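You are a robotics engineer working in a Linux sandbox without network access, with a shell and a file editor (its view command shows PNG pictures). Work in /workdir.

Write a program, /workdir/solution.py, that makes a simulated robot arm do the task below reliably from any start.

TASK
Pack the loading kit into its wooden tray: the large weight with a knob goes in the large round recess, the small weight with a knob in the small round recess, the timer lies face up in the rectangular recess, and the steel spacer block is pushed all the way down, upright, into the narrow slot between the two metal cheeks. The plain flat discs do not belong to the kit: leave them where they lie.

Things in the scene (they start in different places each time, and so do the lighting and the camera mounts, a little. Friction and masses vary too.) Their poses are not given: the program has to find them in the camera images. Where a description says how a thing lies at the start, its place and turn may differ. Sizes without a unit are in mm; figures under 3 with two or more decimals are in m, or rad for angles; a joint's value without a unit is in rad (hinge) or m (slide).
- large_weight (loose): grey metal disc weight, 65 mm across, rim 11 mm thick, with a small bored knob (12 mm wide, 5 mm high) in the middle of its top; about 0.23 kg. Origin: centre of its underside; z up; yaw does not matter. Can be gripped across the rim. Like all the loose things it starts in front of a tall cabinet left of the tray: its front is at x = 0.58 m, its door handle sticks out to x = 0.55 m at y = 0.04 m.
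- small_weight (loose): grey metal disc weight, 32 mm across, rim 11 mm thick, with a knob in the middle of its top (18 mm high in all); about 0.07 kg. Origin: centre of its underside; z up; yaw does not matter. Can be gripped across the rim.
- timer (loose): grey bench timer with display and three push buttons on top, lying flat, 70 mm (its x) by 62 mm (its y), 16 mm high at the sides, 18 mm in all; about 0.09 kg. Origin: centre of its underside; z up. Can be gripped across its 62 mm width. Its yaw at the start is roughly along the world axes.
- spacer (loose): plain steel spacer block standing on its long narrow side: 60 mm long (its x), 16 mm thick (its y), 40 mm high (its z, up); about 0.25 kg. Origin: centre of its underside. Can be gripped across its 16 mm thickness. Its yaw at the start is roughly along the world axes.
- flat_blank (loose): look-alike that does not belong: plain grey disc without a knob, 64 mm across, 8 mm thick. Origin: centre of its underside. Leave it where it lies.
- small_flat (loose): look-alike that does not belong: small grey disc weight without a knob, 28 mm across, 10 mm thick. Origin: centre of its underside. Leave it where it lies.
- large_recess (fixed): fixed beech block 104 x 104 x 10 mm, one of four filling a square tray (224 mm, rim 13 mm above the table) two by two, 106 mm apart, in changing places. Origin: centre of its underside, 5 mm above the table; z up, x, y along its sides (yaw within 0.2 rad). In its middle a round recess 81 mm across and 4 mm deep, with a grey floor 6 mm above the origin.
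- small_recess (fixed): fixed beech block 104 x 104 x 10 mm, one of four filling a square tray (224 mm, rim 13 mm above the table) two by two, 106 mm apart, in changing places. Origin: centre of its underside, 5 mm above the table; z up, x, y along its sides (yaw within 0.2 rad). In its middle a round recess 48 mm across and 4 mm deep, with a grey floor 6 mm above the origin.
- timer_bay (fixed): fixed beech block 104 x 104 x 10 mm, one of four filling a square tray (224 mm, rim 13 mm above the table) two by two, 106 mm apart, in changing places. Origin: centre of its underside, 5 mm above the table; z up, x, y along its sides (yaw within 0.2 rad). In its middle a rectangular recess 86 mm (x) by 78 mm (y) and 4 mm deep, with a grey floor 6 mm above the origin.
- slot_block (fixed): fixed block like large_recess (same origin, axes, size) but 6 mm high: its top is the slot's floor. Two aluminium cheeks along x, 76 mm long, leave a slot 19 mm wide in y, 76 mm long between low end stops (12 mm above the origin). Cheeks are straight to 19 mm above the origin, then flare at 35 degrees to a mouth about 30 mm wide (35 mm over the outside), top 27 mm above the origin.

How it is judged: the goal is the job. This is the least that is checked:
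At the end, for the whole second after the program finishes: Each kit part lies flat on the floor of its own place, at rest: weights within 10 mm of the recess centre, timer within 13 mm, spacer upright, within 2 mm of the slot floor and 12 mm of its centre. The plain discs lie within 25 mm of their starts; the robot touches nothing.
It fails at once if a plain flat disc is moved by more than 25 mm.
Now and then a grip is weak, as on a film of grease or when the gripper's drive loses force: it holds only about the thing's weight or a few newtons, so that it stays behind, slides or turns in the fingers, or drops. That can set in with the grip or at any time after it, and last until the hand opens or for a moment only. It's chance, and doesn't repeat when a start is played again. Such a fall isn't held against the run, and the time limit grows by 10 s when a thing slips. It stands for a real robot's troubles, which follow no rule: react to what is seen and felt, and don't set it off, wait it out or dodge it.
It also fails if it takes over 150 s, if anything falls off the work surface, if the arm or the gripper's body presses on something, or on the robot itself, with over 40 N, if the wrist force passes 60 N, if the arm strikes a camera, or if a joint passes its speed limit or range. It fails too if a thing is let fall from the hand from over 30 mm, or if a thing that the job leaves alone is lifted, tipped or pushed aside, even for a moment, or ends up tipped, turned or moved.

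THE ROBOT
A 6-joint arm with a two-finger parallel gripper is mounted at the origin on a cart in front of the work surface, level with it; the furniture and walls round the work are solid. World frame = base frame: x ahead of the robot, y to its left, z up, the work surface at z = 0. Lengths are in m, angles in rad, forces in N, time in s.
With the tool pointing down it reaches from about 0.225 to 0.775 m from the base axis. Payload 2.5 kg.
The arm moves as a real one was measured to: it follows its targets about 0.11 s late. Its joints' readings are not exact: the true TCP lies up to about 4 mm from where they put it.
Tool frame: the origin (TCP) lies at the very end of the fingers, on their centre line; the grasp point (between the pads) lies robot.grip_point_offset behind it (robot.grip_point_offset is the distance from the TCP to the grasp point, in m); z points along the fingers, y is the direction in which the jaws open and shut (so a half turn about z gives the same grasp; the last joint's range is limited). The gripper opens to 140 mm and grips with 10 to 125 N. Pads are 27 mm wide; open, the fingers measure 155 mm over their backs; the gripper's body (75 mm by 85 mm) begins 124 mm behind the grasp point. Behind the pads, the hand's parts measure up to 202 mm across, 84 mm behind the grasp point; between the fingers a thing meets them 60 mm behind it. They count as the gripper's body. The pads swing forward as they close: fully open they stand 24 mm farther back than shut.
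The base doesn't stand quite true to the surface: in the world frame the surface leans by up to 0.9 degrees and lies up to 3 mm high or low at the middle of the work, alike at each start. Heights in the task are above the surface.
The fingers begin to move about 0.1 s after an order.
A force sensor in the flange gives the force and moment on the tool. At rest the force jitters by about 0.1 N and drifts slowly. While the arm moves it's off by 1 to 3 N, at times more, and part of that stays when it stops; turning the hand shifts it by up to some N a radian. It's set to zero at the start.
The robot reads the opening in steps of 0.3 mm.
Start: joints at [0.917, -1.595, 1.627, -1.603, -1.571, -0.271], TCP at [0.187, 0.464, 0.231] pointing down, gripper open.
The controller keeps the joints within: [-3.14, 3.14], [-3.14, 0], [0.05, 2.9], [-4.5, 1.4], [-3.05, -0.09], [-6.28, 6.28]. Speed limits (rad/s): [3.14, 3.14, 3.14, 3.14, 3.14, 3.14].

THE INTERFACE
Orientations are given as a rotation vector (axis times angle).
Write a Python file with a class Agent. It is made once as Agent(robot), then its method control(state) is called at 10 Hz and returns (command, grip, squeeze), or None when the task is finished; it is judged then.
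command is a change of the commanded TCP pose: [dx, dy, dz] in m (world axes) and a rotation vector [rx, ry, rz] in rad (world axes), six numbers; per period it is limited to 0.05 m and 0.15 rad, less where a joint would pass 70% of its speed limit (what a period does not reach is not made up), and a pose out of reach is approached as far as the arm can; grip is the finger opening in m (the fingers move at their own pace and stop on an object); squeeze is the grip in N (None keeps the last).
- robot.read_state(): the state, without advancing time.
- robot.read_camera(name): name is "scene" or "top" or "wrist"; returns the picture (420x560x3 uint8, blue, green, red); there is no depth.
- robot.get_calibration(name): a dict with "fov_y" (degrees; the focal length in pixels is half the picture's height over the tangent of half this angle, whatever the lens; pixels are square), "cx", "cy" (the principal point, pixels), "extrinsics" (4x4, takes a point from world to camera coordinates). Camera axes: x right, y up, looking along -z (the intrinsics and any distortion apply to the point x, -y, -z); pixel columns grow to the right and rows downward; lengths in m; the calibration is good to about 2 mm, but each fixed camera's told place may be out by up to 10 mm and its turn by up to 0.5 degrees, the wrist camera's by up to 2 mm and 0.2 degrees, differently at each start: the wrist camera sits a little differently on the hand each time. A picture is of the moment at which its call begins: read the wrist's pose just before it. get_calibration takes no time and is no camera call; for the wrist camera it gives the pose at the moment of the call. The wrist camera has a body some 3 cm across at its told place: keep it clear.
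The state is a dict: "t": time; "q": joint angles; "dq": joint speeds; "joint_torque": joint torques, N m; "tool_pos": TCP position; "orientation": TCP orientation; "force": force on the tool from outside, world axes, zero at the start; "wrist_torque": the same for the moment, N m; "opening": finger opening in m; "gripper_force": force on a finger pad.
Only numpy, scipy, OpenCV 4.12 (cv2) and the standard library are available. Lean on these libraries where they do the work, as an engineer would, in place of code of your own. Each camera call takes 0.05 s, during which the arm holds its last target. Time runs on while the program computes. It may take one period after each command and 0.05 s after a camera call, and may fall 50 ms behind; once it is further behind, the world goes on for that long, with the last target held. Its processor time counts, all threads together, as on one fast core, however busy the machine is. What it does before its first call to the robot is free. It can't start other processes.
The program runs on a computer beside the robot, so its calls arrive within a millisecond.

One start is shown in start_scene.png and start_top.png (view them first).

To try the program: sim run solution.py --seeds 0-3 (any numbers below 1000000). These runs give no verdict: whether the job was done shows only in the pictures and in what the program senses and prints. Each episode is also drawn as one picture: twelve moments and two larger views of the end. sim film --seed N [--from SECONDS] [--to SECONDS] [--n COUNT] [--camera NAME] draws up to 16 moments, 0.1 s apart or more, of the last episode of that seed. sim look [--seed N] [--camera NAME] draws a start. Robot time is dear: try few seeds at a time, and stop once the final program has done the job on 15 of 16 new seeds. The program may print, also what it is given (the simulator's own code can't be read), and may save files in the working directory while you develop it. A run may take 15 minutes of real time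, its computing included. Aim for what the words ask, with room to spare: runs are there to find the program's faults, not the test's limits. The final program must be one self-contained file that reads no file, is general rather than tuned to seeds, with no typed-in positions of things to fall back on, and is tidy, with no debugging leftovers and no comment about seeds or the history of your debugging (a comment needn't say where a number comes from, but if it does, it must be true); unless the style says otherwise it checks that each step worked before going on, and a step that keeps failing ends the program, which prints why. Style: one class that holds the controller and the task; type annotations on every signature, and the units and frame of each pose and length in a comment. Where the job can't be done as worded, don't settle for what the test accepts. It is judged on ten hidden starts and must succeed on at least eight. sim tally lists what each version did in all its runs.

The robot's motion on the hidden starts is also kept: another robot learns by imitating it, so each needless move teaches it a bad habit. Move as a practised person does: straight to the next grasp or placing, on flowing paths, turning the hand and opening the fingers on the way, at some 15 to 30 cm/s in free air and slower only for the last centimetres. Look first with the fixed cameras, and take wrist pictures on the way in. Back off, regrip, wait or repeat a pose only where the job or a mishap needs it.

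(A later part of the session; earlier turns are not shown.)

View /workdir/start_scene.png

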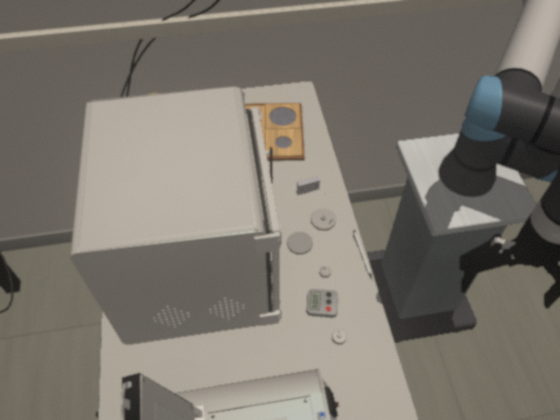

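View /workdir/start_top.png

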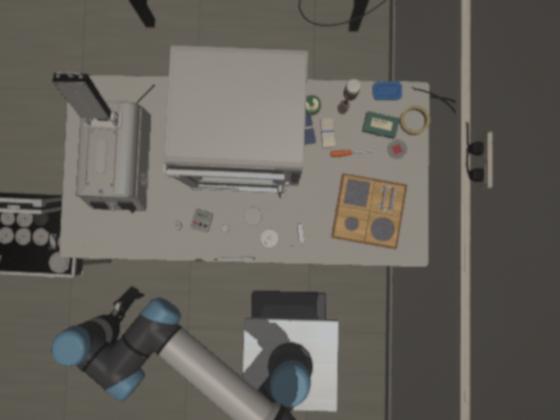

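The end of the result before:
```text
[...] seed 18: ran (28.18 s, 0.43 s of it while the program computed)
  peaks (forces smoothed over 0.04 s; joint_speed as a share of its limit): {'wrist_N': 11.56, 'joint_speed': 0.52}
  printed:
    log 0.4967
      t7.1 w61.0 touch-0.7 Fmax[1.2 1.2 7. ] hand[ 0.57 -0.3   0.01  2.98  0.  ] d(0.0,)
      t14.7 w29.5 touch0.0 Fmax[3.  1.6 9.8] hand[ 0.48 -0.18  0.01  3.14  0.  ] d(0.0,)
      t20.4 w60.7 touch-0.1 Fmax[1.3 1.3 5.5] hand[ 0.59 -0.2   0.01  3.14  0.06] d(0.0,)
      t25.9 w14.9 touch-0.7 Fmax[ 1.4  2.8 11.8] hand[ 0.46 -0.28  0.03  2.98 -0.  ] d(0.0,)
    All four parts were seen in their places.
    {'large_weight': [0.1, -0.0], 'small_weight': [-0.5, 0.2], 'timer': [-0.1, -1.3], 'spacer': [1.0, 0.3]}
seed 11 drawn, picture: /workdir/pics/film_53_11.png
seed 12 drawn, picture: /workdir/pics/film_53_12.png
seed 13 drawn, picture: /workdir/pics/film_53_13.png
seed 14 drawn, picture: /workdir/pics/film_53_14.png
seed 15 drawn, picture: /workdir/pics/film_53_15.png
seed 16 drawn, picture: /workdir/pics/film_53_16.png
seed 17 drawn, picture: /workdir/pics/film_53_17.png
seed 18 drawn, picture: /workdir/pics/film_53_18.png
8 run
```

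```bash
cd /workdir; echo 13; awk '$1>19.3' d/r_0.4862.txt | grep -v '^ '; echo 15; awk '$1>7.6 && $1<9.3' d/r_0.4896.txt | grep -v '^ '; grep -e spacer -e tray d/r_0.4896.txt | head -12; echo 11; grep spacer d/r_0.5019.txt;  awk '$1>6.2 && $1<7.3' d/r_0.5019.txt | grep -v '^ '; echo 12; awk '$1>18.7 && $1<19.8' d/r_0.4956.txt | grep -v '^ '; grep large d/r_0.4956.txt; python3 -c "
import pickle,cv2,numpy as np
L=lambda k:pickle.load(open(f'd/r_0.{k}.pkl','rb'))[0]
cv2.imwrite('w.png',np.vstack([np.hstack([L(k)[i][3] for i in r]) for k,r in ((4896,(2,3,4)),(4896,(8,9,10)),(5019,(20,22,23)))]))"
```

View /workdir/w.png

```text
13
19.32 pack/travel        [ 0.555  -0.2639  0.069   3.0484  0.    ] z0.0781 F[ 0.2 -0.   0.4] 0.6 o61.0 g20.4 c0.00
19.42 pack/travel        [ 0.555  -0.2639  0.0517  3.0484  0.    ] z0.0763 F[0.2 0.2 0.2] 0.6 o61.0 g20.4 c0.00
19.52 pack/travel        [ 0.555  -0.2639  0.0368  3.0484  0.    ] z0.0673 F[-0.2 -0.8  0.5] 1.3 o61.0 g20.4 c0.00
19.62 pack/travel        [ 0.555  -0.2639  0.0258  3.0484  0.    ] z0.0520 F[ 0.1  0.6 -0.6] -0.3 o61.0 g20.4 c0.00
19.72 pack/travel        [ 0.555  -0.2639  0.0187  3.0484  0.    ] z0.0376 F[-0.1 -0.5 -0.6] -1.0 o61.0 g20.4 c0.00
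19.82 pack/set_down/set_down [ 0.555  -0.2639  0.0143  3.0484  0.    ] z0.0267 F[-0.2  0.3  0. ] -0.3 o61.0 g20.4 c0.00
19.92 pack/set_down/set_down [ 0.555  -0.2639  0.0125  3.0484  0.    ] z0.0192 F[-0.5 -0.3  0.1] -0.2 o61.0 g20.4 c0.00
20.02 pack/set_down/set_down [ 0.555  -0.2639  0.0118  3.0484  0.    ] z0.0148 F[ 0.1  0.8 -0.5] -0.8 o61.0 g20.4 c0.00
20.12 pack/set_down/set_down [ 0.555  -0.2639  0.0112  3.0484  0.    ] z0.0127 F[ 0.2 -0.3 -0.6] -0.9 o61.0 g20.4 c0.00
20.22 pack/set_down/set_down [ 0.555  -0.2639  0.0106  3.0484  0.    ] z0.0118 F[ 0.2 -0.1  0.2] -0.1 o61.0 g20.4 c0.00
20.32 pack/set_down/set_down [ 0.555  -0.2639  0.01    3.0484  0.    ] z0.0111 F[ 0.3  0.1 -0.3] -0.6 o61.0 g20.4 c0.00
20.42 pack/set_down/set_down [ 0.555  -0.2639  0.0094  3.0484  0.    ] z0.0105 F[ 0.7 -0.3 -0.1] -0.4 o61.0 g20.4 c0.00
20.52 pack/set_down/set_down [ 0.555  -0.2639  0.0088  3.0484  0.    ] z0.0099 F[ 0.8 -0.2  0.1] -0.2 o61.0 g20.4 c0.00
20.62 pack/set_down/set_down [ 0.555  -0.2639  0.0082  3.0484  0.    ] z0.0094 F[0.1 0.1 1.8] 1.5 o61.0 g20.6 c0.00
20.72 pack/set_down/set_down [ 0.555  -0.2639  0.0076  3.0484  0.    ] z0.0089 F[ 0.3 -0.4  3. ] 2.7 o61.0 g20.8 c0.00
20.82 pack/set_down/set_down [ 0.555  -0.2639  0.007   3.0484  0.    ] z0.0084 F[ 0.1 -0.6  3.2] 2.9 o61.0 g21.4 c0.00
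20.92 pack/set_down/set_down [ 0.555  -0.2639  0.0064  3.0484  0.    ] z0.0079 F[ 0.6 -1.   2.9] 2.6 o61.0 g22.7 c0.00
21.02 pack/set_down/set_down [ 0.555  -0.2639  0.0058  3.0484  0.    ] z0.0073 F[ 0.8 -0.9  3.3] 3.0 o61.0 g23.1 c0.00
21.12 pack/set_down/set_down [ 0.555  -0.2639  0.0052  3.0484  0.    ] z0.0067 F[ 0.3 -1.   3.4] 3.0 o61.0 g23.4 c0.00
21.22 pack/set_down/set_down [ 0.555  -0.2639  0.0046  3.0484  0.    ] z0.0061 F[ 0.3 -0.4  3.4] 3.1 o61.0 g23.8 c0.00
21.32 pack/set_down/set_down [ 0.5552 -0.2641  0.0057  3.0484  0.    ] z0.0055 F[ 0.6 -0.3  3.7] 3.3 o61.0 g24.0 c0.00
21.42 pack/release       [ 0.5552 -0.2641  0.0057  3.0484  0.    ] z0.0052 F[ 0.8 -0.9  1.8] 1.5 o61.0 g23.7 c0.00
21.52 pack/release       [ 0.5552 -0.2641  0.0057  3.0484  0.    ] z0.0055 F[ 0.1 -0.3  0.4] 0.1 o61.0 g22.6 c0.00
21.62 pack/release       [ 0.5552 -0.2641  0.0057  3.0484  0.    ] z0.0054 F[ 2.8 -4.1 -6.4] -6.7 o64.4 g19.3 c0.00
21.72 pack/release       [ 0.5552 -0.2641  0.0057  3.0484  0.    ] z0.0054 F[ 2.8 -4.  -6.4] -6.7 o64.4 g19.3 c0.00
21.82 pack/release       [ 0.5552 -0.2641  0.0057  3.0484  0.    ] z0.0054 F[ 2.7 -3.9 -6. ] -6.3 o64.4 g19.3 c0.00
21.92 pack/release       [ 0.5552 -0.2641  0.0057  3.0484  0.    ] z0.0054 F[ 2.6 -4.1 -6.1] -6.5 o64.4 g19.3 c0.00
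22.02 pack/release       [ 0.5552 -0.2641  0.0057  3.0484  0.    ] z0.0054 F[ 2.8 -4.1 -6.2] -6.5 o64.4 g19.3 c0.00
22.12 pack/release       [ 0.5552 -0.2641  0.0057  3.0484  0.    ] z0.0054 F[ 2.7 -4.1 -6.2] -6.5 o64.4 g19.3 c0.00
22.22 pack/release       [ 0.5552 -0.2641  0.0057  3.0484  0.    ] z0.0054 F[ 2.8 -4.1 -6.1] -6.4 o64.4 g19.3 c0.00
22.32 pack/release       [ 0.5552 -0.2641  0.0057  3.0484  0.    ] z0.0054 F[ 3.1 -4.2 -6.2] -6.5 o64.4 g19.3 c0.00
22.42                    [ 0.5552 -0.2641  0.0057  3.0484  0.    ] z0.0054 F[ 2.7 -4.2 -6.1] -6.4 o64.4 g19.3 c0.00
15
7.66 pack/set_down/set_down [ 0.4502 -0.2448  0.0404  2.9669  0.    ] z0.0502 F[-1.   0.7  0.4] -1.8 o14.9 g21.0 c0.00
7.76 pack/set_down/set_down [ 0.4498 -0.2438  0.0414  2.9669  0.    ] z0.0459 F[-7.3 15.8 46.7] 44.5 o14.9 g25.3 c0.00
7.86 pack/set_down/set_down [ 0.4498 -0.2438  0.0404  2.9669  0.    ] z0.0416 F[ 1.5  3.2 -0.3] -2.5 o14.9 g21.2 c0.00
7.96 pack/set_down/set_down [ 0.4498 -0.2438  0.0394  2.9669  0.    ] z0.0408 F[0.3 3.1 0.3] -1.9 o14.9 g21.2 c0.00
8.06 pack/set_down/set_down [ 0.4498 -0.2438  0.0384  2.9669  0.    ] z0.0401 F[0.3 3.1 1. ] -1.1 o14.9 g21.2 c0.00
8.16 pack/set_down/set_down [ 0.4498 -0.2438  0.0374  2.9669  0.    ] z0.0391 F[0.2 2.8 1.3] -0.9 o14.9 g21.2 c0.00
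8.26 pack/set_down/set_down [ 0.4498 -0.2438  0.0366  2.9669  0.    ] z0.0381 F[0.6 3.1 1.3] -0.9 o14.9 g21.2 c0.00
8.36 pack/set_down/set_down [ 0.4498 -0.2438  0.036   2.9669  0.    ] z0.0371 F[0.3 3.1 0.9] -1.3 o14.9 g21.2 c0.00
8.46 pack/set_down/set_down [ 0.4498 -0.2438  0.0354  2.9669  0.    ] z0.0364 F[0.2 2.8 1. ] -1.2 o14.9 g21.2 c0.00
8.56 pack/set_down/set_down [ 0.4498 -0.2438  0.0348  2.9669  0.    ] z0.0357 F[0.4 2.8 0.9] -1.3 o14.9 g21.2 c0.00
8.66 pack/set_down/set_down [ 0.4498 -0.2438  0.0342  2.9669  0.    ] z0.0351 F[0.4 2.9 0.6] -1.6 o14.9 g21.2 c0.00
8.76 pack/set_down/set_down [ 0.4498 -0.2438  0.0336  2.9669  0.    ] z0.0345 F[0.2 3.  0.7] -1.5 o14.9 g21.2 c0.00
8.86 pack/set_down/set_down [ 0.4498 -0.2438  0.033   2.9669  0.    ] z0.0339 F[0.  3.  0.7] -1.5 o14.9 g21.2 c0.00
8.96 pack/set_down/set_down [ 0.4499 -0.2434  0.0338  2.9669  0.    ] z0.0336 F[-1.9  5.3  9.9] 7.8 o14.9 g22.0 c0.00
9.06 pack/release       [ 0.4499 -0.2434  0.0338  2.9669  0.    ] z0.0336 F[-1.4  4.3  8.8] 6.6 o14.9 g22.0 c0.00
9.16 pack/release       [ 0.4499 -0.2434  0.0338  2.9669  0.    ] z0.0337 F[1.1 1.7 2.5] 0.3 o14.9 g21.3 c0.00
9.26 pack/rise          [ 0.4499 -0.2434  0.0423  2.9669  0.    ] z0.0338 F[0.  0.3 3.4] 1.3 o30.8 g0.0 c0.00
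      #2 spacer [ 0.3945  0.3028  0.0014 -0.2077] True [0.5] k0.000
      #3 spacer [ 0.3945  0.3028  0.0014 -0.2077] False [0.5  0.28] k0.000
      #4 spacer [ 0.3945  0.3028  0.0014 -0.2077] False [0.5  0.28 0.38] k0.000
      tray [ 0.5116 -0.2018 -0.0014 -0.1747 -0.     -0.    ] [0.39]
      #10 spacer [ 0.4497 -0.2434  0.0097  2.9611] True [0.7] kinf
      tray [ 0.5113 -0.2014 -0.0014 -0.175   0.     -0.    ] [0.37 0.23]
      tray [ 0.5111 -0.2006 -0.0014 -0.175   0.     -0.    ] [0.31 0.27 0.2 ]
      tray [ 0.5114 -0.1976 -0.0014 -0.1769  0.     -0.    ] [0.51 0.37 0.33]
      tray [ 0.5117 -0.197  -0.0014 -0.1767  0.     -0.    ] [0.38 0.35 0.13]
      tray [ 0.512  -0.1981 -0.0014 -0.1783  0.     -0.    ] [0.3  0.16 0.46]
      tray [ 0.5118 -0.1981 -0.0014 -0.1771  0.     -0.    ] [0.15 0.46 0.33]
      tray [ 0.5117 -0.1982 -0.0014 -0.1773  0.     -0.    ] [0.47 0.33 0.09]
11
      #5 spacer [ 0.4296 -0.0776 -0.0005  0.1189] True [0.55] k0.000
      #6 spacer [ 0.4294 -0.0773 -0.0005  0.1282] True [0.49 0.52] k0.000
      #7 spacer [ 0.4293 -0.0743 -0.0005  0.2496] True [0.37 0.42 0.37] k0.000
      #8 spacer [ 0.4287 -0.0725 -0.0005  0.1312] True [0.2  0.32 0.66 0.4 ] k0.000
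      #9 spacer [ 0.4287 -0.0723 -0.0005  0.1378] True [0.34 0.67 0.42 0.36] k0.000
      #10 spacer [ 0.4301 -0.072  -0.0005  0.1457] True [0.58 0.48 0.39 0.53] k0.000
      #13 spacer [ 0.43   -0.0722 -0.0005  0.1832] True [0.29 0.45 0.56 0.38] k0.000
      #14 spacer [ 0.4299 -0.0724 -0.0005  0.1851] True [0.46 0.51 0.39 0.43] k0.000
      #16 spacer [ 0.4298 -0.0722 -0.0005  0.1823] True [0.55 0.4  0.43 0.31] k0.000
      #17 spacer [ 0.4297 -0.071  -0.0005  0.1307] True [0.24 0.38 0.51 0.45] k0.000
      #18 spacer [ 0.4297 -0.07   -0.0005  0.1806] True [0.27 0.49 0.5  0.64] k0.000
      #19 spacer [ 0.4299 -0.0712 -0.0004  0.1141] True [0.52 0.47 0.53 0.33] k0.000
      #20 spacer [ 0.4299 -0.0712 -0.0004  0.1141] False [0.47 0.53 0.33 0.15] k0.000
      #22 spacer [ 0.4299 -0.0712 -0.0004  0.1141] False [0.53 0.33 0.15 0.39] k0.000
      #23 spacer [ 0.4299 -0.0712 -0.0004  0.1141] False [0.33 0.15 0.39 0.34] k0.000
      #29 spacer [ 0.5623 -0.3364  0.0088 -0.2047] True [0.63] kinf
6.29 pack/set_down/set_down [ 0.4769 -0.2135  0.0099  2.9473  0.    ] z0.0111 F[-0.4  0.8  1.3] 0.3 o61.0 g20.6 c0.00
6.39 pack/set_down/set_down [ 0.4769 -0.2135  0.0093  2.9473  0.    ] z0.0105 F[-0.3  0.9  1.2] 0.1 o61.0 g20.6 c0.00
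6.49 pack/set_down/set_down [ 0.4769 -0.2135  0.0087  2.9473  0.    ] z0.0099 F[-0.8  1.   3.1] 2.1 o61.0 g20.6 c0.00
6.59 pack/set_down/set_down [ 0.4769 -0.2135  0.0081  2.9473  0.    ] z0.0094 F[-0.   1.4  2.8] 1.7 o61.7 g7.0 c0.00
6.69 pack/set_down/set_down [ 0.477  -0.2136  0.009   2.9473  0.    ] z0.0088 F[-0.5  1.6  5.6] 4.5 o61.7 g6.8 c0.00
6.79 pack/release       [ 0.477  -0.2136  0.009   2.9473  0.    ] z0.0088 F[-0.5  1.1  5.2] 4.1 o61.7 g5.5 c0.00
6.89 pack/release       [ 0.477  -0.2136  0.009   2.9473  0.    ] z0.0090 F[-0.   1.3  1.5] 0.4 o61.7 g3.1 c0.00
6.99 pack/rise          [ 0.477  -0.2136  0.0175  2.9473  0.    ] z0.0090 F[0.2 1.3 1.3] 0.3 o77.0 g0.0 c0.00
7.09 pack/rise          [ 0.477  -0.2136  0.0344  2.9473  0.    ] z0.0106 F[-0.   1.1  0.7] -0.4 o77.0 g0.0 c0.00
7.19 pack/rise          [ 0.477  -0.2136  0.0544  2.9473  0.    ] z0.0190 F[-1.4  0.8  0.1] -1.0 o77.0 g0.0 c0.00
7.29 pack/rise          [ 0.477  -0.2136  0.0744  2.9473  0.    ] z0.0348 F[ 0.3 -0.   1. ] -0.1 o77.0 g0.0 c0.00
12
18.74 pack/pick          [0.4966 0.2434 0.0031 3.1416 0.    ] z0.0060 F[0.1 0.2 0.3] 0.7 o47.1 g0.0 c0.00
18.84 pack/pick          [0.4966 0.2434 0.0031 3.1416 0.    ] z0.0035 F[0.  0.4 0.4] 0.8 o47.1 g0.0 c0.00
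18.94 pack/travel        [0.4966 0.2434 0.0116 3.1416 0.    ] z0.0033 F[-1.4 -0.2  4.5] 4.8 o29.5 g20.0 c0.01
19.04 pack/travel        [0.4966 0.2434 0.0285 3.1416 0.    ] z0.0047 F[-0.1  0.4 -2.3] -1.9 o29.5 g19.7 c0.00
19.14 pack/travel        [0.4954 0.235  0.0425 3.1416 0.    ] z0.0131 F[-0.6  1.2 -2.4] -2.0 o29.5 g19.4 c0.00
19.24 pack/travel        [0.493  0.2183 0.0526 3.1416 0.    ] z0.0278 F[-0.2  0.8 -0.6] -0.7 o29.8 g13.4 c0.00
19.34 pack/travel        [0.4896 0.1932 0.0589 3.1416 0.    ] z0.0415 F[0.9 0.9 0.3] 0.4 o30.2 g11.3 c0.00
19.44 pack/travel        [0.4859 0.1634 0.0607 3.1416 0.    ] z0.0517 F[-0.3 -0.2  0.3] 0.7 o30.2 g11.3 c0.00
19.54 pack/travel        [0.4827 0.1336 0.0607 3.1416 0.    ] z0.0579 F[-0.8 -0.2 -0.4] -0.4 o30.2 g11.3 c0.00
19.64 pack/travel        [0.4801 0.1037 0.0607 3.1416 0.    ] z0.0603 F[ 0.4 -1.1  0. ] 0.1 o30.2 g11.3 c0.00
19.74 pack/travel        [0.478  0.0738 0.0607 3.1416 0.    ] z0.0607 F[-0.1 -0.3 -0.6] -1.1 o30.2 g11.3 c0.00
      #2 large_weight [0.5191 0.4071 0.0013 0.    ] True [0.75] k0.070
      #3 large_weight [ 0.5203  0.407   0.0013 -0.    ] True [0.65 0.59] k0.297
      #4 large_weight [0.5202 0.4072 0.0013 0.    ] True [0.66 0.56 0.46] k0.504
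      #8 large_weight [ 0.5938 -0.2892  0.0088  0.    ] True [0.5] kinf
```

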